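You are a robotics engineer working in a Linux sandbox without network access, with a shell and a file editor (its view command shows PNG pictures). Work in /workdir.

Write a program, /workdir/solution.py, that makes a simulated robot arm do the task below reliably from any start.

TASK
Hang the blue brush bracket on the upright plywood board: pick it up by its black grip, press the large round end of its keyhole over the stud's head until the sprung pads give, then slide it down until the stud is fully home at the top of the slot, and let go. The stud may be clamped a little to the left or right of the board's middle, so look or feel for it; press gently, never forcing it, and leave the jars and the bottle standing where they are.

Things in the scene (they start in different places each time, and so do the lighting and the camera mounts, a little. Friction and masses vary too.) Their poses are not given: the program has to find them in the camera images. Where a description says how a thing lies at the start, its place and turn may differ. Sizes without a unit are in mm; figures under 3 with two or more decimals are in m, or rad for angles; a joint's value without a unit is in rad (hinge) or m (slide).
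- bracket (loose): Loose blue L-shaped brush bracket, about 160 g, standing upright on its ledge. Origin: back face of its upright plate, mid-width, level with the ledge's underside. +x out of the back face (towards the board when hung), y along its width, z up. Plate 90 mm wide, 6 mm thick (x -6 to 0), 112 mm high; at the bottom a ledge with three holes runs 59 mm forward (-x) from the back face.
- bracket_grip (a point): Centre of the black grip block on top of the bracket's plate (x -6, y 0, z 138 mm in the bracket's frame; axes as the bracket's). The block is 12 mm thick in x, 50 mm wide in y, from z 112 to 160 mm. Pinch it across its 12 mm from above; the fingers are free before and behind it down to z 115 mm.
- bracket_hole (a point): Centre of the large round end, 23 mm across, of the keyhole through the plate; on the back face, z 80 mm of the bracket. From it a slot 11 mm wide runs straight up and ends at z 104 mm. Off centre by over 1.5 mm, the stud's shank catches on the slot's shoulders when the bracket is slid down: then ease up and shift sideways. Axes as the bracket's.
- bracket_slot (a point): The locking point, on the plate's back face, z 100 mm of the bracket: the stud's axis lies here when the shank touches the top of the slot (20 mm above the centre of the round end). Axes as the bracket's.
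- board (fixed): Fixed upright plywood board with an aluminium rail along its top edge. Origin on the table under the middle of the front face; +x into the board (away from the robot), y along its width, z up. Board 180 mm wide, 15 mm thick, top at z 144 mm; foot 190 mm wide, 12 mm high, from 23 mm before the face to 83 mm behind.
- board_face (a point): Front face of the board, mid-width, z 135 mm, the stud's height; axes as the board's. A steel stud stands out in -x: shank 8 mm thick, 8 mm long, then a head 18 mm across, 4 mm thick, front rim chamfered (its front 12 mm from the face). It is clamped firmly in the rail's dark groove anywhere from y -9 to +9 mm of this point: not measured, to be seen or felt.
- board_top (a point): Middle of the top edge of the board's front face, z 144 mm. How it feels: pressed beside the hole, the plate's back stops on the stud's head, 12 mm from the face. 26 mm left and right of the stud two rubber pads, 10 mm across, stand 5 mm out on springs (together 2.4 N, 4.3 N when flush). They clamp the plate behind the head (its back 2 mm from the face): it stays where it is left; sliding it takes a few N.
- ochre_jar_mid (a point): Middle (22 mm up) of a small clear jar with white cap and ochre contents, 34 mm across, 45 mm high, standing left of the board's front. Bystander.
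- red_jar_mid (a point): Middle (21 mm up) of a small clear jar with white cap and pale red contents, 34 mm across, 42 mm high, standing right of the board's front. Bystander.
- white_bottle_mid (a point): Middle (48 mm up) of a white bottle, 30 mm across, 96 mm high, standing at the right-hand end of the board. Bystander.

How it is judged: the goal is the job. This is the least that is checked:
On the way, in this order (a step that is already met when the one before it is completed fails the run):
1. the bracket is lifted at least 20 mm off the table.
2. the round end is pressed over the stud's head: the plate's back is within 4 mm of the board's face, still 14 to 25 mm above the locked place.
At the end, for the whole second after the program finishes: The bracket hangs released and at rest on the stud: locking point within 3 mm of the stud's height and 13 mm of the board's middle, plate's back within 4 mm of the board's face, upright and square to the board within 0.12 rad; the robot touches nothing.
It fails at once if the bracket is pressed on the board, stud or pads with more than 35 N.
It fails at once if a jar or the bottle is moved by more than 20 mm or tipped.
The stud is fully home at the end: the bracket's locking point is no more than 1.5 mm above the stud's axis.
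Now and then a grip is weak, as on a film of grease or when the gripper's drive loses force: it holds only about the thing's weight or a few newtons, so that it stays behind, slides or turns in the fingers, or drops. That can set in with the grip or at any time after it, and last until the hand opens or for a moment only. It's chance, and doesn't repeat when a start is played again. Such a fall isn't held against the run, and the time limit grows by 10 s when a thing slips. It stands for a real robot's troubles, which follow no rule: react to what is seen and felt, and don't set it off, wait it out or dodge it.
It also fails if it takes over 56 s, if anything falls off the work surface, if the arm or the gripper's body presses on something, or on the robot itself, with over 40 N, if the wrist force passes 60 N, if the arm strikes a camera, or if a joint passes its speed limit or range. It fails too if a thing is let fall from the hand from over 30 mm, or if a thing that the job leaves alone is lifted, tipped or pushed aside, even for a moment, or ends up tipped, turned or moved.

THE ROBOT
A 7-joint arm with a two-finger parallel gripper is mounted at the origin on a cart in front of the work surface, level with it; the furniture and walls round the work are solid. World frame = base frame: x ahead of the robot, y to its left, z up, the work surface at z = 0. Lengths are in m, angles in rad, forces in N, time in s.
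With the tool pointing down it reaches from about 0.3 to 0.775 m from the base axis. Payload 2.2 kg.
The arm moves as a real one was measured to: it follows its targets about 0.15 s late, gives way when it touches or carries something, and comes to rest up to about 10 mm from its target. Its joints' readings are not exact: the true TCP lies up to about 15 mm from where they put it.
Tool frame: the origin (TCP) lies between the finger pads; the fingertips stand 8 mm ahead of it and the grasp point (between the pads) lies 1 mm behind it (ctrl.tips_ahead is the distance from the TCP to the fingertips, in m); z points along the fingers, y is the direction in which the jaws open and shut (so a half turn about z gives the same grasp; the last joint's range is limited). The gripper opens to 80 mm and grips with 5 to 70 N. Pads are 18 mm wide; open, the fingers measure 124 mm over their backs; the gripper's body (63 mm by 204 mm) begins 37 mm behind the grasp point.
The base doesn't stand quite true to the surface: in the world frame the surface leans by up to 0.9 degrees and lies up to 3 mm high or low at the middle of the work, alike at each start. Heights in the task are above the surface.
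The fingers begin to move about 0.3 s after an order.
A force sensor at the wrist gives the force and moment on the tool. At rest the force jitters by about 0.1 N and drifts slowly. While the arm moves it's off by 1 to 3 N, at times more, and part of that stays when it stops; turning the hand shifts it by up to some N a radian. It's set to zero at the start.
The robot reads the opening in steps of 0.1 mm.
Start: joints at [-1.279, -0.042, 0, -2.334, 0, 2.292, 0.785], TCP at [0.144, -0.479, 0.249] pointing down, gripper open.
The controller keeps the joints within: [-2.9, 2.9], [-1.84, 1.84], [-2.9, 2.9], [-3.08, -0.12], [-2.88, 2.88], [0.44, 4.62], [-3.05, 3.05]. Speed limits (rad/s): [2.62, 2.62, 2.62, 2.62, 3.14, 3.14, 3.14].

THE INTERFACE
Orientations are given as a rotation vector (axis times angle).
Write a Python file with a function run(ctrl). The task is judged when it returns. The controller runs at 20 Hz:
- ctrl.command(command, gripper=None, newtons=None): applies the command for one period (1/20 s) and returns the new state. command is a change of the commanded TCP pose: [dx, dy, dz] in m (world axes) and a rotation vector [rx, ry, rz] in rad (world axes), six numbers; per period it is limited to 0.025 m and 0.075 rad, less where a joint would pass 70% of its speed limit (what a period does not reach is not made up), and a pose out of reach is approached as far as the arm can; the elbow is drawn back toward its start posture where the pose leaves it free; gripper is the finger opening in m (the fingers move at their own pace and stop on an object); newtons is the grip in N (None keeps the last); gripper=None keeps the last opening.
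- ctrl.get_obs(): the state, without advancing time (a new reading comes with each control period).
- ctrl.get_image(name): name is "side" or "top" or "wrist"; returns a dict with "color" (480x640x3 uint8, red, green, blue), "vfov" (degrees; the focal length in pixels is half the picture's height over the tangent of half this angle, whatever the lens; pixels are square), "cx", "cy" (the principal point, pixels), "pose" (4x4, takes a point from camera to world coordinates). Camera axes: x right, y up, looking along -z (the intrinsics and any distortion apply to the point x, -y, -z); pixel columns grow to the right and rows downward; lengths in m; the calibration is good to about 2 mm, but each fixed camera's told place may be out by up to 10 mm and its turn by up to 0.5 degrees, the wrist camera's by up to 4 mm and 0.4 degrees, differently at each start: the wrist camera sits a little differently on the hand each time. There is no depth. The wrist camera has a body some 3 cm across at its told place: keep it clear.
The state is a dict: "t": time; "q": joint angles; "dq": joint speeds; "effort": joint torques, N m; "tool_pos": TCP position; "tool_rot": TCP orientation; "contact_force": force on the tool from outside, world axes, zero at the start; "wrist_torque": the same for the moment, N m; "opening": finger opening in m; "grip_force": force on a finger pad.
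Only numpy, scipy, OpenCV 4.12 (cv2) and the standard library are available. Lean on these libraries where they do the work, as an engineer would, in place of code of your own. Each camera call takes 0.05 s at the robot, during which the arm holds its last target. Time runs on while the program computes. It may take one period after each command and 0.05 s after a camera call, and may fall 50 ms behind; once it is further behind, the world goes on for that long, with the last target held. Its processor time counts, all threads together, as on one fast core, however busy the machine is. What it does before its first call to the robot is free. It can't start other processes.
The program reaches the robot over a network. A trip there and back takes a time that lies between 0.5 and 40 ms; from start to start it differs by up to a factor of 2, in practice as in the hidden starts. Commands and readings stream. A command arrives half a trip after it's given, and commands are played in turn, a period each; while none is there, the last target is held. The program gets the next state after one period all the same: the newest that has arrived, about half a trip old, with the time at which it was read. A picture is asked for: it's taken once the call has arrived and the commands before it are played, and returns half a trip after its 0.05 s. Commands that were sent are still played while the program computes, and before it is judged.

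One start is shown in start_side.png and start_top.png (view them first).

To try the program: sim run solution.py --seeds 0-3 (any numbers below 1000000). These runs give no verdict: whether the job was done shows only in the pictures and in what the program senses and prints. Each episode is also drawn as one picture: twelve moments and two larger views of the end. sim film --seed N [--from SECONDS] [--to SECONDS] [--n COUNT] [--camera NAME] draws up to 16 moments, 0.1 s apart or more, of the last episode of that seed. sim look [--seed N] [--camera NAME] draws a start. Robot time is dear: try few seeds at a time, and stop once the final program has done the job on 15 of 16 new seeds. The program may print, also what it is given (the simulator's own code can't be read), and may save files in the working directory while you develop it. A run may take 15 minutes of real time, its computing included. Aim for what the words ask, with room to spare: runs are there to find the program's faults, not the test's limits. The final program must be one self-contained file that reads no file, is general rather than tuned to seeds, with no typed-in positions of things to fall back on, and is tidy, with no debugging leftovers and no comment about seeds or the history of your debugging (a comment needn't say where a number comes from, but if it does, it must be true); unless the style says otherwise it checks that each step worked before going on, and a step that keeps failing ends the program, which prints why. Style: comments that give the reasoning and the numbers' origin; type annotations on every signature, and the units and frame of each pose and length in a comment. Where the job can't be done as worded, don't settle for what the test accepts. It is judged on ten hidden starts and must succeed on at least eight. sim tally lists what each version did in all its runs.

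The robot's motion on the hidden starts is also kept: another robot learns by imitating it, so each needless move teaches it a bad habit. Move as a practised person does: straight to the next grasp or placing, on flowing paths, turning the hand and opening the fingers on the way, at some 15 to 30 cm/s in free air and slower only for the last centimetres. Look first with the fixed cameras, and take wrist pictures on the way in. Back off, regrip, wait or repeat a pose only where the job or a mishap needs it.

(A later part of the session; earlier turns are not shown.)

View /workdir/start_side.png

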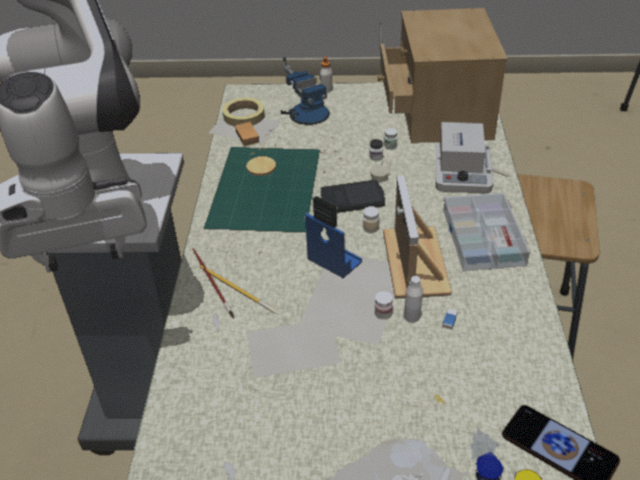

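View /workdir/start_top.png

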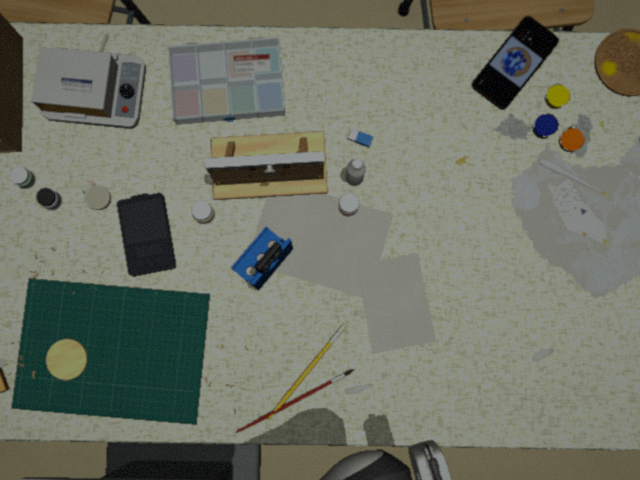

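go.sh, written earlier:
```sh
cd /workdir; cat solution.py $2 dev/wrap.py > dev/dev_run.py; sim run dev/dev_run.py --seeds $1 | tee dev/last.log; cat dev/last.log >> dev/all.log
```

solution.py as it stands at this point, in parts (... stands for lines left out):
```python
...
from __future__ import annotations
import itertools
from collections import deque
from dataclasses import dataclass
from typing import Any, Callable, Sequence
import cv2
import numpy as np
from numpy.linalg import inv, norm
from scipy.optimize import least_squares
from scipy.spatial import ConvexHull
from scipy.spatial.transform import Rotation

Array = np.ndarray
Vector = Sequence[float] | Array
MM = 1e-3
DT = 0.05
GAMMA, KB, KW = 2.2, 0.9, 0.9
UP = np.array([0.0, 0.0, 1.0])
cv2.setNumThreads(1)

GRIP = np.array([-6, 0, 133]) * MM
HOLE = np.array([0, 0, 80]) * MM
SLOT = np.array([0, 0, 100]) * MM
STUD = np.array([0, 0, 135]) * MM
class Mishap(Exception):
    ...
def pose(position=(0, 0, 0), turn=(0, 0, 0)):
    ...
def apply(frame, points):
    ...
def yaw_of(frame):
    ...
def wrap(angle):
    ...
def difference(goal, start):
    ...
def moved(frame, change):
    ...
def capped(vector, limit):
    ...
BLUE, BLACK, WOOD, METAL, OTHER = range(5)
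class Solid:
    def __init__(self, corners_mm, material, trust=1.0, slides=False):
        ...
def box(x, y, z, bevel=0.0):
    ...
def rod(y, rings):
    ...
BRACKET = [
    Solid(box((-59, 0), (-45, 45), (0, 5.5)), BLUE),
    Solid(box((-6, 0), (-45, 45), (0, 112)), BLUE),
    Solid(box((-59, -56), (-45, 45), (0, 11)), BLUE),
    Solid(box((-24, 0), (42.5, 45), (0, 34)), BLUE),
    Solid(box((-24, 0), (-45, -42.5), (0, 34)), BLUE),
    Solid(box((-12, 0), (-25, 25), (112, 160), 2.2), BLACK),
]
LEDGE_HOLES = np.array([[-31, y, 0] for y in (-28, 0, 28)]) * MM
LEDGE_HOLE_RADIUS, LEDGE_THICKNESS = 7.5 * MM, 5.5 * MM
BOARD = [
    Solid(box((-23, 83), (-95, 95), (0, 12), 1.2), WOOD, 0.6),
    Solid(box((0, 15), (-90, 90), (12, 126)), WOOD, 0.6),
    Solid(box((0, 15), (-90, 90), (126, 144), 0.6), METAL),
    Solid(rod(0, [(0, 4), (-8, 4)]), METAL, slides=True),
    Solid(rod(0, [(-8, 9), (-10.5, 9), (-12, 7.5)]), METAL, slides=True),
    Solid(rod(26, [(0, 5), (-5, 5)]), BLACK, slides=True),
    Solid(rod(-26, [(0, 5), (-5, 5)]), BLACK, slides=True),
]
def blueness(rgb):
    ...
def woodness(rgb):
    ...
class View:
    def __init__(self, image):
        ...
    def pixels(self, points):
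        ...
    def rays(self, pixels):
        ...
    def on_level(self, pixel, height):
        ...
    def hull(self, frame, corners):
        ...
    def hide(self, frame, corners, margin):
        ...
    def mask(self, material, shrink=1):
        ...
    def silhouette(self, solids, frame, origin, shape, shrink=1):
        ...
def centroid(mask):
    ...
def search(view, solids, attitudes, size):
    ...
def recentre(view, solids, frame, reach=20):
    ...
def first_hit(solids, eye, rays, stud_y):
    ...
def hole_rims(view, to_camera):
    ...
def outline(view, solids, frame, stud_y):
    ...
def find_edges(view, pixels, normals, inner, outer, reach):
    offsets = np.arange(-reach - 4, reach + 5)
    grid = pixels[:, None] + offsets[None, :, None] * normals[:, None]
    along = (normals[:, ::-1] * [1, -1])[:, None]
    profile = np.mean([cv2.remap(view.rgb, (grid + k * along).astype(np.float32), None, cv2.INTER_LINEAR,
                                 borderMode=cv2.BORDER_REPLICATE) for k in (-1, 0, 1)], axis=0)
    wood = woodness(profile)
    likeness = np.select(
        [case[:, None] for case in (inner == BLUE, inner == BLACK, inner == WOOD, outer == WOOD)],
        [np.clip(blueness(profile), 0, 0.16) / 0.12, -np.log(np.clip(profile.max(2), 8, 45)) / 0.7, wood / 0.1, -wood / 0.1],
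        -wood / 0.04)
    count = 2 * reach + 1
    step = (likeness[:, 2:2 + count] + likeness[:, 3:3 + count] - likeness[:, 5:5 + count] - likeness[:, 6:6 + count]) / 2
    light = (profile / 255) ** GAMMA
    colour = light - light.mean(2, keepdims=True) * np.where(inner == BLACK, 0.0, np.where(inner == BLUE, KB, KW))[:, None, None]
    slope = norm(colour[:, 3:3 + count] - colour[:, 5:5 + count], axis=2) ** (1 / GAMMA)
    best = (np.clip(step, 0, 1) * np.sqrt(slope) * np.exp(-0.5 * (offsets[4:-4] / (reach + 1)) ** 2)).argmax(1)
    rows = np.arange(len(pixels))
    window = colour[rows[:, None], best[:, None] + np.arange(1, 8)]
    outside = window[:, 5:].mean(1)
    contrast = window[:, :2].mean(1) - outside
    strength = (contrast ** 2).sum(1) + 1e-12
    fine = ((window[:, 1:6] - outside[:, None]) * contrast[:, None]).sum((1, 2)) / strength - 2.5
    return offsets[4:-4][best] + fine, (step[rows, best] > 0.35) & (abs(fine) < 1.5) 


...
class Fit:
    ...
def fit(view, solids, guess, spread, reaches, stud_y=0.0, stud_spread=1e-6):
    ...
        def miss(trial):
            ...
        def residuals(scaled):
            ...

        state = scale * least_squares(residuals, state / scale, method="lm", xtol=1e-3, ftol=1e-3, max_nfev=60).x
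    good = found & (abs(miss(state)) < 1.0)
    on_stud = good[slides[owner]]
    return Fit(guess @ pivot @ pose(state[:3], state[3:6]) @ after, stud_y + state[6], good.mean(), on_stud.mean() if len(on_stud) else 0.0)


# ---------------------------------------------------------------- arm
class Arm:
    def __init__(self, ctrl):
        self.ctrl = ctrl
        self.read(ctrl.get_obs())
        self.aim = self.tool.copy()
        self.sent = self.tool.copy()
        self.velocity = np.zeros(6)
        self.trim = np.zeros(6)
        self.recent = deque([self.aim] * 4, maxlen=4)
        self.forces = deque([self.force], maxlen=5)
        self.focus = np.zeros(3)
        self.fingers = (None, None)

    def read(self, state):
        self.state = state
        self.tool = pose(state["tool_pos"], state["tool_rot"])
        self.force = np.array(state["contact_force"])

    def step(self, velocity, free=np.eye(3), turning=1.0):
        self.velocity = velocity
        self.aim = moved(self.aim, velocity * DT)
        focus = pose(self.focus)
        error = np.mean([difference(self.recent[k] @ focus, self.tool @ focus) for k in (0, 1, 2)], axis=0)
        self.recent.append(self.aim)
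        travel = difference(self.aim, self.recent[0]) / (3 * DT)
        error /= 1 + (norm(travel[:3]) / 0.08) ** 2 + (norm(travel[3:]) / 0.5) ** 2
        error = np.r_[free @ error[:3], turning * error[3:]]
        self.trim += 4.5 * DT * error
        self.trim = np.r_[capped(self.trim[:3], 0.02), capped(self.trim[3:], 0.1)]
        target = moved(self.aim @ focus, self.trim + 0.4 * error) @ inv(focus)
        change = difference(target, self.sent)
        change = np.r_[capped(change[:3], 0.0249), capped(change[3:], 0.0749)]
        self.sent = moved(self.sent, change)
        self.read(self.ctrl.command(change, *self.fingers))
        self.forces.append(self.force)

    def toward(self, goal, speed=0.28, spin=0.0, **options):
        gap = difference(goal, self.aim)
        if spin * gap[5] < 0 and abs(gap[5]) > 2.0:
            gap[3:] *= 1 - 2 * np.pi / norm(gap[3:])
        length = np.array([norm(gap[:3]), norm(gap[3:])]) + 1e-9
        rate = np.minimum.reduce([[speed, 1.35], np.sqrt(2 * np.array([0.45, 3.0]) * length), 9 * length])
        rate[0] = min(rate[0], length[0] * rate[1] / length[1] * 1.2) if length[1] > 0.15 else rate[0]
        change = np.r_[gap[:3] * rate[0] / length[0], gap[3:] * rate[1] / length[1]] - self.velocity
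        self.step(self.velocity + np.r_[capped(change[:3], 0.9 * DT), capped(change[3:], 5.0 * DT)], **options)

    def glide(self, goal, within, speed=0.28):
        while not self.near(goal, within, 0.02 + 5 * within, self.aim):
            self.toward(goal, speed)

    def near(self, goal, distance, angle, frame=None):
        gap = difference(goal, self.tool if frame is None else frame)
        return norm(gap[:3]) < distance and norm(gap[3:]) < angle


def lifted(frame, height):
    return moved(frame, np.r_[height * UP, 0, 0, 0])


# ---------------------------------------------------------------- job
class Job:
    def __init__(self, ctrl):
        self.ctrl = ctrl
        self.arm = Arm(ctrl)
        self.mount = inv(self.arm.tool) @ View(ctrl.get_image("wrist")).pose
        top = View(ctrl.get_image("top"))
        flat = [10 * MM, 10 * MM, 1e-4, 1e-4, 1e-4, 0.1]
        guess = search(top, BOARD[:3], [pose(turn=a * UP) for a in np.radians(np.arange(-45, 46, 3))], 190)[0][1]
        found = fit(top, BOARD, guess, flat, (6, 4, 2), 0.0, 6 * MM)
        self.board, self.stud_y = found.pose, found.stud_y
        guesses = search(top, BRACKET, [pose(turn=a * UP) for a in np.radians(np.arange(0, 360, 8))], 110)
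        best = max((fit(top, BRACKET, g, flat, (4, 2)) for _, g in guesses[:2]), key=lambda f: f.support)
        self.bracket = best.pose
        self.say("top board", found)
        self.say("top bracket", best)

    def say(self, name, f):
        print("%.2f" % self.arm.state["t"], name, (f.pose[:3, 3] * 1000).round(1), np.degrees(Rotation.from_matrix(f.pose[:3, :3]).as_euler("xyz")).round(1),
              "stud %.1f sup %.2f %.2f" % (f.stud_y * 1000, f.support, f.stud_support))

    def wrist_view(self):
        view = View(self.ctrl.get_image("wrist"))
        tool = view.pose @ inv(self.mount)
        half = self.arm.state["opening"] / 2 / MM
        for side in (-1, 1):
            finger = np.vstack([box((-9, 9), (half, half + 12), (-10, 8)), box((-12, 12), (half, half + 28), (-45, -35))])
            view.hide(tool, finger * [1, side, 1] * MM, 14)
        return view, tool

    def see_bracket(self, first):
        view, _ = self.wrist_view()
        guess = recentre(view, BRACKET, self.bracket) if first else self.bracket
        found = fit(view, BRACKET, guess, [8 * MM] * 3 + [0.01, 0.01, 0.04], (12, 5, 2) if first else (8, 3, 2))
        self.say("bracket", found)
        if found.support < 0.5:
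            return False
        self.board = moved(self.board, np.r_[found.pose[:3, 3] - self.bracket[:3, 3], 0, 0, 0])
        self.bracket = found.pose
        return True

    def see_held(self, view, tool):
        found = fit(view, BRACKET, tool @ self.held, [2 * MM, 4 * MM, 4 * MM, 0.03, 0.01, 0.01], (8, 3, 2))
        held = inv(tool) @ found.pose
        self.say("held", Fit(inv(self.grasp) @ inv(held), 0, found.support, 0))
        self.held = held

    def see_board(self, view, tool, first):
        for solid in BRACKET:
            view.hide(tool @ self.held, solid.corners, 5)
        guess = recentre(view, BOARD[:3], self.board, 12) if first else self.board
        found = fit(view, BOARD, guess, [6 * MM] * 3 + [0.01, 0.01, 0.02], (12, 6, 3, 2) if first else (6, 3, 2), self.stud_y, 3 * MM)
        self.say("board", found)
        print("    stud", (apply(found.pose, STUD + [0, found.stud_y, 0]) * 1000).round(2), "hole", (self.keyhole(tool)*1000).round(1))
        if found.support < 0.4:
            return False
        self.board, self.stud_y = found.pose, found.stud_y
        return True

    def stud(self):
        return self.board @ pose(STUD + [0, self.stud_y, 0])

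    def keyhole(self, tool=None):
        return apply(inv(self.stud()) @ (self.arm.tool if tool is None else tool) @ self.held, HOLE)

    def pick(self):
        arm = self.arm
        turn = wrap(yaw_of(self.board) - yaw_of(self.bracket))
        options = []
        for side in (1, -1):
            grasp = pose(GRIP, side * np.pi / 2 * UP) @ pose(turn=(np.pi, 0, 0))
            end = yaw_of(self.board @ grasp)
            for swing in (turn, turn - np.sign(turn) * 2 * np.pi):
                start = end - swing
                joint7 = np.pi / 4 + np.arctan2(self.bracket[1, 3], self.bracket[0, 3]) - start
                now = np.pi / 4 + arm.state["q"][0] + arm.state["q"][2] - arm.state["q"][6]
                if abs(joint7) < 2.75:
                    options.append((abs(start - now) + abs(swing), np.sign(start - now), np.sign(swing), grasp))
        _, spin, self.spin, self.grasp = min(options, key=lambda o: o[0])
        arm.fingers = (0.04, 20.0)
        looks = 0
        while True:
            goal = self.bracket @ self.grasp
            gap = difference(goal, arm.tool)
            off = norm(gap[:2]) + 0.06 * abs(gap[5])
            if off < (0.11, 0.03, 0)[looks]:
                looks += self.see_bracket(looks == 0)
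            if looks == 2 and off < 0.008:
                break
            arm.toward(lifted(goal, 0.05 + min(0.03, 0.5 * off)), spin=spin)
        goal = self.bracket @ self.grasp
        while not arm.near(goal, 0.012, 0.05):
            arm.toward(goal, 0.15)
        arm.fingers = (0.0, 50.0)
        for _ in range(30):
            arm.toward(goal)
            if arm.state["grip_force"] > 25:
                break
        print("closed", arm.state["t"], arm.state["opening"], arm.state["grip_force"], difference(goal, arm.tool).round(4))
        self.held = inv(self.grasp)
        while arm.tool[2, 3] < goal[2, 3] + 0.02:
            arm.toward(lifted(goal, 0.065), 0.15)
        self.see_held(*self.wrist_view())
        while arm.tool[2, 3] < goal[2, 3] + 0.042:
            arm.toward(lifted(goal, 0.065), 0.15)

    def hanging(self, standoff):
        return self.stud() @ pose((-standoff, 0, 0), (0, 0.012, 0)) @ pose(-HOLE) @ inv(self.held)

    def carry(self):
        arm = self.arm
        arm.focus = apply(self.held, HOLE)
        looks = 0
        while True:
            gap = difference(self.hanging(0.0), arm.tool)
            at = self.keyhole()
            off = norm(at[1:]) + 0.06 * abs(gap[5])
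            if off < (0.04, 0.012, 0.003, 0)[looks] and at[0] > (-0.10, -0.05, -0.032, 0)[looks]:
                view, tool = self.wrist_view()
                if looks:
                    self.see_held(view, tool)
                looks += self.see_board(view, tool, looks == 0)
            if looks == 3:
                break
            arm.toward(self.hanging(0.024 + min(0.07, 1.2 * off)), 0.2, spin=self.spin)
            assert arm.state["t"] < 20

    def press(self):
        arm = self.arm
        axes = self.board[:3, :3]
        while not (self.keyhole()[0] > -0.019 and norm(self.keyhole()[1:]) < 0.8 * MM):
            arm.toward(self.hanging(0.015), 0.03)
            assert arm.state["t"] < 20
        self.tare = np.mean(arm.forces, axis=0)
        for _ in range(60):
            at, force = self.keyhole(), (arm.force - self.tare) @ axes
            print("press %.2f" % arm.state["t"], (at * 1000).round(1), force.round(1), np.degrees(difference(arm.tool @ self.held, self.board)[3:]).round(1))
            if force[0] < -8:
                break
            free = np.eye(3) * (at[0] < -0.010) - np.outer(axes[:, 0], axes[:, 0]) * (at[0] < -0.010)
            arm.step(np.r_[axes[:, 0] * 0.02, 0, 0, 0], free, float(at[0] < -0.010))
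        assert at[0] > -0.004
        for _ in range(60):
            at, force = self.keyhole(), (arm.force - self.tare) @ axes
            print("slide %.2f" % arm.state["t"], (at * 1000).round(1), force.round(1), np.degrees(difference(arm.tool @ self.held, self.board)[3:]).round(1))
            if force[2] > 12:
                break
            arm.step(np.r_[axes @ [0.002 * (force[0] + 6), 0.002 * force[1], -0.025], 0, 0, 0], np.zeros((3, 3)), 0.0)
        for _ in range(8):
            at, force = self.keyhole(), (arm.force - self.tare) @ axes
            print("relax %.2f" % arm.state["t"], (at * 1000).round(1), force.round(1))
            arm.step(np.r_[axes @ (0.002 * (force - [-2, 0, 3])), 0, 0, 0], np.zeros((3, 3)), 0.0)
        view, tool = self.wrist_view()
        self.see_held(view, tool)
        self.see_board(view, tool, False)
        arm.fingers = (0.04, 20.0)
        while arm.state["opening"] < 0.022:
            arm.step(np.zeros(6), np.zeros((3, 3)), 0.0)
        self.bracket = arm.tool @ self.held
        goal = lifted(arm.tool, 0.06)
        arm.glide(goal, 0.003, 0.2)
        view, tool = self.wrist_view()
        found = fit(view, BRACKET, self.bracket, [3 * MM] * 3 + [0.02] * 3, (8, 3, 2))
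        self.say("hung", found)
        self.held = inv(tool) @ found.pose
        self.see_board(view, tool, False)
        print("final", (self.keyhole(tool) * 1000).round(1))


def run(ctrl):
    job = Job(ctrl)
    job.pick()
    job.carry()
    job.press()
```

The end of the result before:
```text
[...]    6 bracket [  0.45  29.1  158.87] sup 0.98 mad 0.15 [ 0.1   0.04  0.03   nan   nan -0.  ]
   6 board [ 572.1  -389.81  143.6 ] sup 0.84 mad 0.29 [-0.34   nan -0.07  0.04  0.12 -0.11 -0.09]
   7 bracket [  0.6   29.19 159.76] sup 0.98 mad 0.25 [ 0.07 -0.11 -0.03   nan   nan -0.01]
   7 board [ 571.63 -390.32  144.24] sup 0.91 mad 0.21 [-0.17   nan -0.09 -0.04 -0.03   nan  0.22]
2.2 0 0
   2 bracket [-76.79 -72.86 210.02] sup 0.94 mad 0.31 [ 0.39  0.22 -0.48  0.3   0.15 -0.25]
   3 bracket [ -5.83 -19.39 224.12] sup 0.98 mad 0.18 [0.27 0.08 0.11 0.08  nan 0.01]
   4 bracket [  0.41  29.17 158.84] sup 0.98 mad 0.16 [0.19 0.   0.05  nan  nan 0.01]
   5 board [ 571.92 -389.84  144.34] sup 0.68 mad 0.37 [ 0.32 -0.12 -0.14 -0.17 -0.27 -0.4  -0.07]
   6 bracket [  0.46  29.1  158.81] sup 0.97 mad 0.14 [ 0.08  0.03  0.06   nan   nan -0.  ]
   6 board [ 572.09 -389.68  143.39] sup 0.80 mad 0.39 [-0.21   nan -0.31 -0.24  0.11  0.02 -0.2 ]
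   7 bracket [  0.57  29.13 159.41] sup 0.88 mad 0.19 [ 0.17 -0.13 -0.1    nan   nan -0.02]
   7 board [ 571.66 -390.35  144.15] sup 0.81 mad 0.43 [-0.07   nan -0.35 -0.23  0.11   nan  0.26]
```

```bash
cd /workdir; python3 - <<'E'
s=open('solution.py').read()
s=s.replace("np.where(inner == BLUE, KB, KW)","0.9").replace("GAMMA, KB, KW = 2.2, 0.9, 0.9","GAMMA = 2.2")
s=s[:s.index("# ---------------------------------------------------------------- arm")]
s+='''# ---------------------------------------------------------------- arm
class Arm:
    def __init__(self, ctrl):
        self.ctrl = ctrl
        self.read(ctrl.get_obs())
        self.aim = self.tool.copy()
        self.sent = self.tool.copy()
        self.velocity = np.zeros(6)
        self.trim = np.zeros(6)
        self.recent = deque([self.aim] * 5, maxlen=5)
        self.forces = deque([self.force], maxlen=5)
        self.focus = np.zeros(3)
        self.fingers = (None, None)

    def read(self, state):
        self.state = state
        self.tool = pose(state["tool_pos"], state["tool_rot"])
        self.force = np.array(state["contact_force"])

    def step(self, velocity, correct=True, along=None):
        self.velocity = velocity
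        self.aim = moved(self.aim, velocity * DT)
        focus = pose(self.focus)
        travel = difference(self.aim, self.recent[0]) / (5 * DT)
        error = np.zeros(6)
        if correct:
            error = np.mean([difference(self.recent[k] @ focus, self.tool @ focus) for k in (0, 1, 2)], axis=0)
            if along is None:
                along = travel[:3] / np.hypot(norm(travel[:3]), 0.01)
            error[:3] -= along * (along @ error[:3])
            calm = 1 / (1 + (norm(travel[:3]) / 0.15) ** 4 + (norm(travel[3:]) / 0.4) ** 4)
            error *= calm
            self.trim += DT * (np.repeat([3.0, 1.5], 3) * error - 3 * (1 - calm) * self.trim)
            self.trim = np.r_[capped(self.trim[:3], 0.015), capped(self.trim[3:], 0.05)]
        self.recent.append(self.aim)
        self.push = error * 0.6 if correct else self.push
        change = difference(moved(self.aim @ focus, self.trim + self.push) @ inv(focus), self.sent)
        change = np.r_[capped(change[:3], 0.0249), capped(change[3:], 0.0749)]
        self.sent = moved(self.sent, change)
        self.read(self.ctrl.command(change, *self.fingers))
        self.forces.append(self.force)

    def relax(self):
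        self.aim, self.trim, self.push = self.tool.copy(), np.zeros(6), np.zeros(6)
        self.recent.extend([self.aim] * 5)
        self.step(np.zeros(6), correct=False)

    def pursuit(self, goal, speed, spin=0.0):
        gap = difference(goal, self.aim)
        if spin * gap[5] < 0 and abs(gap[5]) > 2.0:
            gap[3:] *= 1 - 2 * np.pi / norm(gap[3:])
        length = np.array([norm(gap[:3]), norm(gap[3:])]) + 1e-9
        rate = np.minimum.reduce([[speed, 1.35], np.sqrt(2 * np.array([0.45, 3.0]) * length), 9 * length])
        if length[1] > 0.3:
            rate[0] = min(rate[0], max(0.1, 1.4 * length[0] * rate[1] / length[1]))
        return np.r_[gap[:3] * rate[0] / length[0], gap[3:] * rate[1] / length[1]]

    def steer(self, velocity, along=None):
        change = velocity - self.velocity
        self.step(self.velocity + np.r_[capped(change[:3], 0.9 * DT), capped(change[3:], 5.0 * DT)], along=along)

    def toward(self, goal, speed=0.28, spin=0.0):
        self.steer(self.pursuit(goal, speed, spin))

    def glide(self, goal, within, speed=0.28):
        while norm(difference(goal, self.aim) * np.repeat([1, 0.1], 3)) > within:
            self.toward(goal, speed)

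    def periods(self, seconds, task):
        end = self.state["t"] + seconds
        while self.state["t"] < end:
            yield
        raise Mishap(f"could not {task} in {seconds:g} s")


def lifted(frame, height):
    return moved(frame, np.r_[height * UP, 0, 0, 0])


# ---------------------------------------------------------------- job
class Job:
    def __init__(self, ctrl):
        self.ctrl = ctrl
        self.arm = Arm(ctrl)
        self.mount = inv(self.arm.tool) @ View(ctrl.get_image("wrist")).pose
        top = View(ctrl.get_image("top"))
        flat = [10 * MM, 10 * MM, 1e-4, 1e-4, 1e-4, 0.1]
        guess = search(top, BOARD[:3], [pose(turn=a * UP) for a in np.radians(np.arange(-45, 46, 3))], 190)[0][1]
        found = fit(top, BOARD, guess, flat, (6, 4, 2), 0.0, 6 * MM)
        self.board, self.stud_y = found.pose, found.stud_y
        guesses = search(top, BRACKET, [pose(turn=a * UP) for a in np.radians(np.arange(0, 360, 8))], 110)
        best = max((fit(top, BRACKET, g, flat, (4, 2)) for _, g in guesses[:2]), key=lambda f: f.support)
        self.bracket = best.pose
        self.say("top board", found)
        self.say("top bracket", best)

    def say(self, name, f):
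        print("%.2f" % self.arm.state["t"], name, (f.pose[:3, 3] * 1000).round(1), np.degrees(Rotation.from_matrix(f.pose[:3, :3]).as_euler("xyz")).round(1),
              "stud %.1f sup %.2f %.2f" % (f.stud_y * 1000, f.support, f.stud_support))

    def wrist_view(self):
        view = View(self.ctrl.get_image("wrist"))
        tool = view.pose @ inv(self.mount)
        half = self.arm.state["opening"] / 2 / MM
        for side in (-1, 1):
            finger = np.vstack([box((-9, 9), (half, half + 12), (-10, 8)), box((-12, 12), (half, half + 28), (-45, -35))])
            view.hide(tool, finger * [1, side, 1] * MM, 14)
        return view, tool

    def see_bracket(self, first):
        view, _ = self.wrist_view()
        guess = recentre(view, BRACKET, self.bracket) if first else self.bracket
        found = fit(view, BRACKET, guess, [8 * MM] * 3 + [0.01, 0.01, 0.04], (12, 5, 2) if first else (8, 3, 2))
        self.say("bracket", found)
        if found.support < 0.5:
            return False
        self.board = moved(self.board, np.r_[found.pose[:3, 3] - self.bracket[:3, 3], 0, 0, 0])
        self.bracket = found.pose
        return True

    def see_held(self, view, tool):
        found = fit(view, BRACKET, tool @ self.held, [2 * MM, 4 * MM, 4 * MM, 0.03, 0.01, 0.01], (8, 3, 2))
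        held = inv(tool) @ found.pose
        change = difference(inv(self.held) @ held @ pose(GRIP), pose(GRIP))
        print("%.2f" % self.arm.state["t"], "held", (change[:3] * 1000).round(1), np.degrees(change[3:]).round(1), "sup %.2f" % found.support, "grip %.1f" % self.arm.state["grip_force"])
        if found.support < 0.5 or abs(change[2]) > 5 * MM or norm(change[3:]) > 0.06:
            raise Mishap("the bracket slipped in the fingers")
        self.held = held

    def see_board(self, view, tool, first):
        for solid in BRACKET:
            view.hide(tool @ self.held, solid.corners, 5)
        guess = recentre(view, BOARD[:3], self.board, 12) if first else self.board
        found = fit(view, BOARD, guess, [6 * MM] * 3 + [0.01, 0.01, 0.02], (12, 6, 3, 2) if first else (6, 3, 2), self.stud_y, 3 * MM)
        self.say("board", found)
        print("    stud", (apply(found.pose, STUD + [0, found.stud_y, 0]) * 1000).round(2), "hole", (self.keyhole(tool)*1000).round(1))
        if found.support < 0.4 or found.stud_support < 0.4:
            return False
        self.board, self.stud_y = found.pose, found.stud_y
        return True

    def stud(self):
        return self.board @ pose(STUD + [0, self.stud_y, 0])

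    def keyhole(self, tool=None):
        return apply(inv(self.stud()) @ (self.arm.tool if tool is None else tool) @ self.held, HOLE)

    def feel_grip(self):
        if self.arm.state["opening"] < 6 * MM:
            raise Mishap("the bracket has left the fingers")

    def approach(self):
        arm = self.arm
        turn = wrap(yaw_of(self.board) - yaw_of(self.bracket))
        options = []
        for side in (1, -1):
            grasp = pose(GRIP, side * np.pi / 2 * UP) @ pose(turn=(np.pi, 0, 0))
            end = yaw_of(self.board @ grasp)
            for swing in (turn, turn - np.sign(turn) * 2 * np.pi):
                start = end - swing
                joint7 = np.pi / 4 + np.arctan2(self.bracket[1, 3], self.bracket[0, 3]) - start
                now = np.pi / 4 + arm.state["q"][0] + arm.state["q"][2] - arm.state["q"][6]
                if abs(joint7) < 2.75:
                    options.append((abs(start - now) + abs(swing), np.sign(start - now), np.sign(swing), grasp))
        _, spin, self.spin, self.grasp = min(options, key=lambda o: o[0])
        arm.fingers = (0.04, 20.0)
        looks = 0
        for _ in arm.periods(8, "reach the bracket"):
            goal = self.bracket @ self.grasp
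            gap = difference(goal, arm.tool)
            off = norm(gap[:2]) + 0.06 * abs(gap[5])
            if off < (0.11, 0.035, 0)[looks]:
                looks += self.see_bracket(looks == 0)
            if looks == 2 and off < 0.010:
                break
            arm.toward(lifted(goal, 0.05 + min(0.04, 0.6 * off)), spin=spin)

    def pick(self):
        arm = self.arm
        goal = self.bracket @ self.grasp
        for _ in arm.periods(3, "close on the grip"):
            if norm(difference(goal, arm.tool)[:3]) < 0.022:
                arm.fingers = (0.0, 50.0)
            if arm.state["grip_force"] > 25 or (arm.fingers[0] == 0 and arm.state["opening"] < 0.013):
                break
            arm.toward(goal, 0.15)
        arm.relax()
        print("closed", arm.state["t"], arm.state["opening"], arm.state["grip_force"], (difference(goal, arm.tool) * 1000).round(1))
        self.held = inv(arm.tool) @ self.bracket
        self.rest = arm.tool.copy()
        checked = False
        for _ in arm.periods(3, "lift the bracket"):
            height = arm.tool[2, 3] - self.rest[2, 3]
            self.feel_grip()
            if height > 0.012 and not checked:
                self.see_held(*self.wrist_view())
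                checked = True
            if height > 0.038:
                break
            arm.toward(lifted(self.rest, 0.075), 0.18)

    def hanging(self, standoff):
        return self.stud() @ pose((-standoff, 0, 0), (0, 0.012, 0)) @ pose(-HOLE) @ inv(self.held)

    def carry(self):
        arm = self.arm
        arm.focus = apply(self.held, HOLE)
        for _ in arm.periods(8, "bring the bracket before the stud"):
            self.feel_grip()
            off = norm(self.keyhole()[1:]) + 0.06 * abs(difference(self.hanging(0.0), arm.tool)[5])
            if off < 0.035 and self.keyhole()[0] > -0.11:
                view, tool = self.wrist_view()
                self.see_held(view, tool)
                if self.see_board(view, tool, True):
                    break
            arm.toward(lifted(self.hanging(0.05 + min(0.05, 0.8 * off)), min(0.015, 0.15 * off)), 0.22, spin=self.spin)

    def press(self):
        arm = self.arm
        looked = False
        self.tare = arm.force
        for _ in arm.periods(8, "press the keyhole over the stud"):
            self.feel_grip()
            at = self.keyhole()
            if not looked and at[0] > -0.040:
                view, tool = self.wrist_view()
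                self.see_held(view, tool)
                self.see_board(view, tool, False)
                looked = True
            axes = self.board[:3, :3]
            if at[0] < -0.016:
                self.tare = np.mean(arm.forces, axis=0)
            force = (arm.force - self.tare) @ axes
            print("   press %.2f" % arm.state["t"], (at * 1000).round(1), force.round(1), np.degrees(difference(arm.tool @ self.held, self.board)[3:]).round(1))
            if force[0] < -6.5 and at[0] > -0.016:
                break
            room = -self.keyhole(arm.aim)[0] - 0.012
            speed = np.clip(2.2 * room, 0.025, 0.12)
            if at[0] < -0.012:
                speed *= np.clip(2 - norm(at[1:]) / (1.2 * MM + 0.25 * max(-at[0] - 0.018, 0)), 0.15 if at[0] < -0.016 else 0, 1)
            if at[0] < -0.010:
                velocity = arm.pursuit(self.hanging(-self.keyhole(arm.aim)[0]), 0.1)
                arm.steer(velocity + np.r_[axes[:, 0] * speed, 0, 0, 0], along=axes[:, 0])
            else:
                arm.step(np.r_[axes @ [speed, *(0.002 * force[1:])], 0, 0, 0], correct=False)
        if at[0] < -0.004:
            raise Mishap("the plate stopped on the stud's head")

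    def slide(self):
        arm, axes = self.arm, self.board[:3, :3]
        for _ in arm.periods(4, "slide the bracket down"):
            self.feel_grip()
            at, force = self.keyhole(), (arm.force - self.tare) @ axes
            print("   slide %.2f" % arm.state["t"], (at * 1000).round(1), force.round(1), np.degrees(difference(arm.tool @ self.held, self.board)[3:]).round(1))
            if force[2] > (8 if at[2] < -0.017 else 14):
                break
            arm.step(np.r_[axes @ [0.003 * (force[0] + 6), 0.003 * force[1], -0.03], 0, 0, 0], correct=False)
        print("home", (at * 1000).round(1), force.round(1))
        if at[2] > -0.016:
            raise Mishap("the shank caught on the slot's shoulder")

    def release(self):
        arm = self.arm
        arm.relax()
        view, tool = self.wrist_view()
        view.hide(self.board, BOARD[2].corners, 4)
        self.see_held(view, tool)
        print("home seen", (self.keyhole(tool) * 1000).round(1))
        arm.fingers = (0.04, 20.0)
        for _ in arm.periods(2, "open the fingers"):
            if arm.state["opening"] > 0.020:
                break
            arm.step(np.zeros(6), correct=False)
        self.bracket = arm.tool @ self.held
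        arm.glide(lifted(arm.tool, 0.06), 0.002, 0.2)
        view, tool = self.wrist_view()
        view.hide(self.board, BOARD[2].corners, 4)
        found = fit(view, BRACKET, self.bracket, [3 * MM] * 3 + [0.02] * 3, (10, 5, 2))
        print("final %.2f" % arm.state["t"], (apply(inv(self.stud()) @ found.pose, SLOT) * 1000).round(1), found.support)


def run(ctrl):
    job = Job(ctrl)
    try:
        job.approach()
        job.pick()
        job.carry()
        job.press()
        job.slide()
        job.release()
    except Mishap as mishap:
        print("MISHAP", job.arm.state["t"], mishap)
        for _ in range(4):
            for _ in range(5):
                job.arm.steer(np.zeros(6))
            print(job.arm.state["opening"], job.arm.state["grip_force"], job.arm.force)
            job.wrist_view()
'''
open('solution.py','w').write(s)
E
bash dev/go.sh 0-2 >/dev/null; awk '!/^       (press|slide)/ || (n++%2==0)' dev/last.log
```

```text
seed 0: ran (11.19 s, 0.09 s of it while the program computed)
  peaks (forces smoothed over 0.04 s; joint_speed as a share of its limit): {'wrist_N': 12.36, 'joint_speed': 0.42}
  printed:
    REC r22899529
    0.00 top board [ 614.4 -236.5   -0. ] [ -0.    0.  -17.2] stud 5.3 sup 0.54 0.77
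    0.00 top bracket [ 523.5 -166.     0. ] [-0.   0.  69.9] stud 0.0 sup 0.92 0.00
    1.86 bracket [ 516.6 -175.6    6.6] [-0.6  0.8 71.1] stud 0.0 sup 0.93 0.00
    2.17 bracket [ 517.7 -176.3    6.8] [-0.6  1.  71. ] stud 0.0 sup 0.95 0.00
    closed 3.6417 0.011741999999999999 50.000038146972656 [-1.1  2.   2.1  1.  -5.8 -0. ]
    4.04 held [-3.7  0.6 -4.1] [ 0.3 -0.1  0. ] sup 0.97 grip 50.0
    5.31 held [-0.   0.1 -0.3] [-0.  0. -0.] sup 0.96 grip 50.0
    5.31 board [ 612.3 -241.4    7.8] [ -0.5  -1.2 -16. ] stud 7.1 sup 0.76 0.92
        stud [ 611.82 -232.7   142.74] hole [-99.4  -1.6   7.7]
       press 5.31 [-98.8  -8.7   8.8] [ 0.8 -0.1 -0.2] [-0.6  1.4 23.3]
       press 5.47 [-89.1  -8.6   7.3] [-0.3  0.1  0.8] [-0.4  1.1 12.9]
       press 5.57 [-83.4  -7.2   5. ] [-0.4 -0.7  0.9] [-0.3  1.   8.4]
       press 5.67 [-74.9  -3.4   2.7] [1.  1.1 0.1] [-0.3  0.8  4.8]
       press 5.77 [-63.2  -0.    1.3] [ 1.2  0.3 -0.3] [-0.4  0.3  2.4]
       press 5.87 [-52.2   0.7  -0.1] [ 0.2 -0.3 -0.4] [-0.4 -0.   0.6]
       press 5.97 [-44.   -0.8  -1.4] [0.3 0.3 0.5] [-0.3  0.1 -0. ]
    6.07 held [-0.  -0.1  0.1] [ 0. -0.  0.] sup 0.95 grip 50.0
    6.07 board [ 611.7 -241.7    7.5] [ -0.9  -0.9 -16.2] stud 7.0 sup 0.87 0.93
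        stud [ 612.31 -232.34  142.32] hole [-37.1  -2.4  -1.3]
       press 6.07 [-37.6  -2.3  -1.5] [-0.6  0.3 -0.1] [ 0.2 -0.2  0.1]
       press 6.22 [-30.7  -2.2   0.2] [-0.2 -0.7 -0.3] [0.2 0.  0.2]
       press 6.33 [-28.5  -0.6   0.4] [-0.3 -0.1  0.4] [0.3 0.2 0.3]
       press 6.42 [-26.3   1.1   0.1] [-0.3  0.3 -0.5] [0.3 0.2 0.2]
       press 6.53 [-23.8   1.5  -0.4] [-0.1 -0.3 -0.2] [0.4 0.3 0.1]
       press 6.62 [-21.2   0.9  -0.6] [0.  0.1 0.2] [ 0.4  0.4 -0. ]
       press 6.72 [-18.5   0.2  -0.4] [0.5 0.1 0.2] [ 0.4  0.4 -0. ]
       press 6.83 [-16.    0.    0.1] [0.4 0.1 0.1] [ 0.4  0.4 -0. ]
       press 6.92 [-13.6   0.1   0.3] [-0.5  0.2  0.4] [ 0.4  0.4 -0. ]
       press 7.03 [-11.2   0.4   0.1] [-0.2 -0.2  0.4] [ 0.4  0.5 -0. ]
       press 7.12 [-10.6   0.2  -0. ] [-2.6 -0.7  1.4] [ 0.5  0.8 -0.1]
       press 7.22 [-7.7 -0.2  0.5] [0.1 0.3 0.1] [ 0.4  0.6 -0.1]
       press 7.33 [-4.8  0.1  0.5] [-2.1 -0.5  2.3] [ 0.4  0.5 -0.1]
       press 7.42 [-4.3 -0.   0.5] [-3.2 -0.3  1.2] [ 0.5  0.8 -0.1]
       press 7.53 [-3.2 -0.1  0.5] [-3.1  0.1  0.8] [ 0.5  0.9 -0.1]
       press 7.62 [-1.6 -0.1  0.5] [-3.8 -0.1  0.5] [ 0.6  1.  -0.1]
       press 7.72 [-0.  -0.2  0.5] [-5.9  0.1  1.9] [ 0.6  1.2 -0.1]
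       press 7.83 [ 0.  -0.2  0.6] [-6.6  0.1  1.5] [ 0.7  1.5 -0.2]
       slide 7.88 [ 0.  -0.2  0.6] [-7.3  0.3  1.7] [ 0.8  1.7 -0.2]
       slide 7.97 [ 0.  -0.2  0.5] [-8.6 -0.4  3.7] [ 0.9  2.  -0.2]
       slide 8.07 [-0.1 -0.2 -0.1] [-7.7  0.2  4.2] [ 1.   2.1 -0.2]
       slide 8.18 [-0.4 -0.1 -1.8] [-6.1  0.2  4. ] [ 1.   2.3 -0.2]
       slide 8.28 [-0.7  0.1 -4.6] [-4.7 -0.   3.5] [ 1.1  2.5 -0.2]
       slide 8.38 [-1.   0.1 -7.6] [-5.2 -1.8  4.3] [ 1.2  2.7 -0.2]
       slide 8.47 [ -1.3  -0.4 -10.2] [-5.  -1.1  3.9] [ 1.2  2.9 -0.3]
       slide 8.57 [ -1.5  -0.4 -13.1] [-4.7 -0.8  3. ] [ 1.3  3.  -0.3]
       slide 8.68 [ -1.8  -0.3 -16.4] [-5.2 -0.8  3.1] [ 1.3  3.2 -0.3]
    home [ -1.9  -0.3 -18. ] [-6.7  0.  10.8]
    8.78 held [-0.1 -0.   0.1] [-0.   0.3 -0. ] sup 0.99 grip 50.1
    home seen [ -2.2  -0.3 -18.1]
    final 9.83 [-0.2 -1.4  1.5] 0.6689655172413793
seed 1: ran (10.77 s, 0.09 s of it while the program computed)
  peaks (forces smoothed over 0.04 s; joint_speed as a share of its limit): {'wrist_N': 11.52, 'joint_speed': 0.42}
  printed:
    REC r22899530
    0.00 top board [ 586.4 -217.7   -0. ] [0.  0.  7.2] stud -3.1 sup 0.45 0.78
    0.00 top bracket [ 424.2 -250.4    0. ] [ -0.    0.  -77.2] stud 0.0 sup 0.91 0.00
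    1.47 bracket [ 430.2 -270.2    6.1] [ -0.3  -1.4 -76.7] stud 0.0 sup 0.71 0.00
    1.83 bracket [ 431.1 -271.     6.7] [ -0.3  -1.4 -76.8] stud 0.0 sup 0.82 0.00
    closed 3.25 0.011741999999999999 49.9867969751358 [-0.4  2.1  1.4 -3.  -3.3  2.1]
    3.65 held [0.3 0.8 0.6] [0.2 0.3 0.1] sup 0.99 grip 50.0
    4.87 held [-0.  -0.1 -0.2] [0. 0. 0.] sup 0.97 grip 50.0
    4.87 board [ 597.  -240.1    6. ] [-0.6 -0.6  8.3] stud -1.3 sup 0.57 0.40
        stud [ 595.56 -240.1   140.99] hole [-96.4  -1.    7.4]
       press 4.87 [-98.8  -0.4   9.2] [-0.5  0.8  0.3] [  0.3  -0.3 -24.9]
       press 5.03 [-88.4   2.1   8.4] [-0.1 -0.2  0.3] [  0.5  -0.2 -14.7]
       press 5.12 [-82.3   2.8   6.3] [ 0.  -0.6  0.1] [  0.6  -0.3 -10.1]
       press 5.22 [-73.3   3.7   3.5] [ 0.3  1.2 -0.3] [ 0.5 -0.3 -5.9]
       press 5.33 [-61.1   4.    1.4] [-0.7  0.1  0.4] [ 0.3 -0.5 -3. ]
       press 5.42 [-49.8   3.4  -0.1] [ 0.5 -0.2 -0.7] [ 0.1 -0.5 -0.9]
       press 5.53 [-40.9   2.3  -0.9] [ 0.9 -0.   0.9] [ 0.2 -0.2 -0. ]
    5.58 held [0.  0.2 0.3] [-0.  -0.   0.1] sup 0.97 grip 50.0
    5.58 board [ 597.4 -240.3    7.5] [-1.3 -0.7  7.6] stud -3.6 sup 0.60 0.75
        stud [ 595.8  -241.04  142.51] hole [-36.8   1.6  -0.7]
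       press 5.69 [-31.3   0.5  -1.9] [-0.4 -0.2 -0.1] [0.9 0.2 1. ]
       press 5.79 [-28.4  -0.2  -1.7] [-0.5 -0.2 -0.3] [0.9 0.3 1.1]
       press 5.89 [-25.7   0.3  -1.2] [-0.4  0.  -0.2] [0.8 0.3 1.1]
       press 5.99 [-22.9   1.6  -0.4] [-0.6 -0.1  0.2] [0.5 0.2 1. ]
       press 6.09 [-20.3   2.1   0.4] [0.5 0.6 0.3] [0.3 0.2 0.7]
       press 6.19 [-18.2   1.    0.7] [ 0.1  0.5 -0.1] [0.2 0.3 0.5]
       press 6.29 [-16.5  -0.9   0.2] [ 0.  -0.7 -0.2] [0.1 0.4 0.4]
       press 6.39 [-14.5  -1.7  -0.8] [-0.5 -0.4 -0.3] [0.  0.5 0.4]
       press 6.49 [-11.9  -0.9  -1.3] [ 0.  -0.8 -0.9] [0.  0.5 0.5]
       press 6.59 [-9.6  0.3 -0.8] [-0.1 -0.2 -0.5] [-0.1  0.6  0.5]
       press 6.69 [-8.   0.3  0.4] [-0.6 -0.7  0.5] [-0.2  0.6  0.4]
       press 6.79 [-6.4 -0.5  1.3] [-0.4 -0.4 -0.5] [-0.3  0.6  0.4]
       press 6.89 [-4.8 -1.   1.3] [-2.2 -0.5  0.8] [-0.3  0.7  0.4]
       press 6.99 [-4.6 -1.1  1.1] [-2.6  0.2  0.7] [-0.3  1.   0.3]
       press 7.09 [-3.3 -1.1  1.1] [-3.1  0.1  0.7] [-0.4  1.2  0.3]
       press 7.19 [-1.8 -1.1  1.1] [-4.   0.3  0.7] [-0.4  1.3  0.3]
       press 7.29 [-0.3 -1.2  1.1] [-4.4 -0.6  0.7] [-0.4  1.5  0.4]
       slide 7.34 [ 0.3 -1.1  1.1] [-6.6  0.1  2.3] [-0.5  1.6  0.3]
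       slide 7.44 [ 0.3 -1.2  1.2] [-7.1  0.4  2.3] [-0.4  1.9  0.3]
       slide 7.54 [ 0.2 -1.3  0.9] [-7.4  0.5  3.7] [-0.5  2.2  0.3]
       slide 7.64 [-0.  -1.4 -0.6] [-5.8 -0.3  3.3] [-0.5  2.3  0.3]
       slide 7.74 [-0.3 -1.4 -3.1] [-4.9 -0.9  4.1] [-0.5  2.5  0.3]
       slide 7.84 [-0.5 -1.3 -6.3] [-4.8  0.2  3.3] [-0.5  2.8  0.3]
       slide 7.94 [-0.8 -1.3 -9.5] [-4.1 -0.7  3.4] [-0.4  3.   0.3]
       slide 8.04 [ -1.   -1.3 -12.6] [-4.9 -0.2  2.5] [-0.4  3.2  0.3]
       slide 8.14 [ -1.3  -1.3 -15.3] [-4.5 -0.4  3.2] [-0.4  3.4  0.3]
       slide 8.24 [ -1.5  -1.3 -18. ] [-5.3  0.   2.9] [-0.4  3.6  0.3]
    home [ -1.5  -1.4 -19.1] [-8.3  1.8 12.2]
    8.34 held [-0.  -0.  -0.1] [ 0.1  0.3 -0.2] sup 0.99 grip 50.0
    home seen [ -1.7  -1.4 -19.3]
    final 9.41 [ 1.1 -3.1 -0.1] 0.66875
seed 2: ran (10.44 s, 0.07 s of it while the program computed)
  peaks (forces smoothed over 0.04 s; joint_speed as a share of its limit): {'wrist_N': 12.78, 'joint_speed': 0.41}
  printed:
    REC r22899529
    0.00 top board [ 603.5 -330.2   -0. ] [ -0.    0.  -14.9] stud 1.3 sup 0.60 0.81
    0.00 top bracket [ 496. -316.    0.] [  0.    0.  -66.4] stud 0.0 sup 0.93 0.00
    1.54 bracket [ 485.2 -330.6    3.4] [ -0.8  -1.5 -66.2] stud 0.0 sup 0.79 0.00
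    1.81 bracket [ 486.5 -332.3    6.2] [ -0.7  -1.7 -66.1] stud 0.0 sup 0.97 0.00
    closed 3.275 0.011741999999999999 49.51676845550537 [-0.6  2.3  1.8 -0.3 -4.4 -2.6]
    3.67 held [3.6 0.5 1.3] [0.1 0.7 0. ] sup 0.94 grip 49.5
    4.49 held [ 0.  -0.1 -0.1] [0.1 0.  0. ] sup 0.97 grip 49.5
    4.49 board [ 598.8 -346.6    7.3] [ -0.8  -1.3 -13.8] stud 3.6 sup 0.68 0.74
        stud [ 597.17 -340.53  142.19] hole [-99.1  -3.2   8. ]
       press 4.49 [-100.9   -6.9    9.3] [-1.6  0.6  0.9] [ -0.1   1.  -22.7]
       press 4.65 [-90.1  -4.7   7.9] [ 1.2 -0.5  0.7] [ -0.    0.8 -12.7]
       press 4.75 [-84.   -2.9   5.4] [ 0.5 -0.1 -0.6] [ 0.1  0.8 -8.5]
       press 4.85 [-75.    0.6   2.8] [-0.5  1.3 -1.2] [ 0.3  0.5 -4.9]
       press 4.95 [-63.1   2.3   1.4] [ 0.1 -0.1 -0.3] [ 0.3  0.  -2.4]
       press 5.05 [-51.7   1.7   0.3] [-0.3 -0.3  0.5] [ 0.2 -0.5 -0.8]
       press 5.15 [-43.2   1.3  -0.9] [-0.3 -0.6  0.5] [ 0.4 -0.5 -0.1]
    5.20 held [0.1 0.  0.1] [0.1 0.  0.1] sup 0.98 grip 49.5
    5.20 board [ 601.1 -347.2    7. ] [ -1.6  -1.8 -14.7] stud 1.1 sup 0.85 0.88
        stud [ 598.3  -341.44  141.87] hole [-39.    1.7  -1.1]
       press 5.31 [-34.4   2.1  -0.2] [-0.1  0.8 -0.2] [1.6 0.1 1.1]
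       press 5.41 [-30.6   2.1   0.1] [-0.6  0.6  0.6] [1.5 0.3 1.2]
       press 5.51 [-28.1   1.3  -0.1] [-0.7 -0.5  0.3] [1.2 0.3 1.3]
       press 5.61 [-25.9   0.8  -0.2] [0.2 0.1 0.2] [0.9 0.3 1. ]
       press 5.71 [-23.3   0.7  -0.2] [1.  0.  0.1] [0.6 0.3 0.7]
       press 5.81 [-20.5   0.8  -0.1] [-0.   0.3 -0.5] [0.4 0.2 0.5]
       press 5.91 [-18.1   0.4  -0.1] [ 0.  -0.2  0.2] [0.3 0.2 0.5]
       press 6.01 [-15.7  -0.6   0. ] [-0.2 -0.  -0.1] [0.2 0.3 0.5]
       press 6.11 [-13.3  -1.2  -0. ] [-0.2  0.1 -0. ] [0.2 0.4 0.5]
       press 6.21 [-10.8  -1.   -0.2] [-0.5  0.5  0.1] [0.1 0.5 0.5]
       press 6.31 [-8.3 -0.3 -0.2] [-0.1  0.6 -0.3] [0.  0.6 0.4]
       press 6.41 [-5.8 -0.2 -0.1] [-0.9  0.2  0.3] [-0.1  0.6  0.4]
       press 6.51 [-5.6 -0.3 -0.2] [-2.5  0.7  0.6] [0.  1.  0.4]
       press 6.61 [-4.8 -0.4 -0.2] [-2.8  0.4 -0.1] [0.  1.2 0.3]
       press 6.71 [-3.3 -0.4 -0.2] [-2.8  1.1  0.2] [-0.   1.4  0.3]
       press 6.81 [-1.7 -0.4 -0.2] [-3.1  1.3  1.2] [-0.   1.5  0.4]
       press 6.91 [-0.6 -0.5 -0.2] [-6.2  0.9  2. ] [-0.   1.8  0.3]
       press 7.01 [-0.6 -0.5 -0.2] [-7.   1.2  1.6] [0.  2.2 0.3]
       slide 7.06 [-0.5 -0.6 -0.2] [-7.8  1.2  1.5] [0.1 2.4 0.3]
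       slide 7.16 [-0.5 -0.6 -0.2] [-8.9  1.1  3.9] [0.1 2.7 0.2]
       slide 7.26 [-0.7 -0.5 -0.8] [-8.5  0.7  4.6] [0.1 2.8 0.2]
       slide 7.36 [-1.1 -0.6 -2.2] [-6.5  0.6  4.4] [0.1 3.  0.3]
       slide 7.46 [-1.4 -0.6 -4.7] [-4.8  0.1  3.9] [0.1 3.2 0.3]
       slide 7.56 [-1.7 -0.5 -7.7] [-4.3  0.   4. ] [0.2 3.4 0.2]
       slide 7.66 [ -2.   -0.4 -10.8] [-4.5  0.1  4.1] [0.3 3.6 0.2]
       slide 7.76 [ -2.2  -0.3 -13.7] [-6.1 -0.   3.7] [0.4 3.7 0.2]
       slide 7.86 [ -2.5  -0.2 -16.5] [-6.6 -0.3  4.4] [0.4 3.9 0.1]
       slide 7.96 [ -2.5  -0.2 -18.4] [-9.5  0.7  8.2] [0.4 3.9 0.1]
    home [ -2.5  -0.2 -18.4] [-9.5  0.7  8.2]
    8.01 held [-0.1  0.2  0.2] [0.  0.3 0. ] sup 0.99 grip 49.6
    home seen [ -2.9  -0.  -18.3]
    final 9.07 [-3.  -1.5  2. ] 0.9120879120879121
seed 0 drawn, picture: /workdir/pics/film_21_0.png
seed 1 drawn, picture: /workdir/pics/film_21_1.png
seed 2 drawn, picture: /workdir/pics/film_21_2.png
3 run
```

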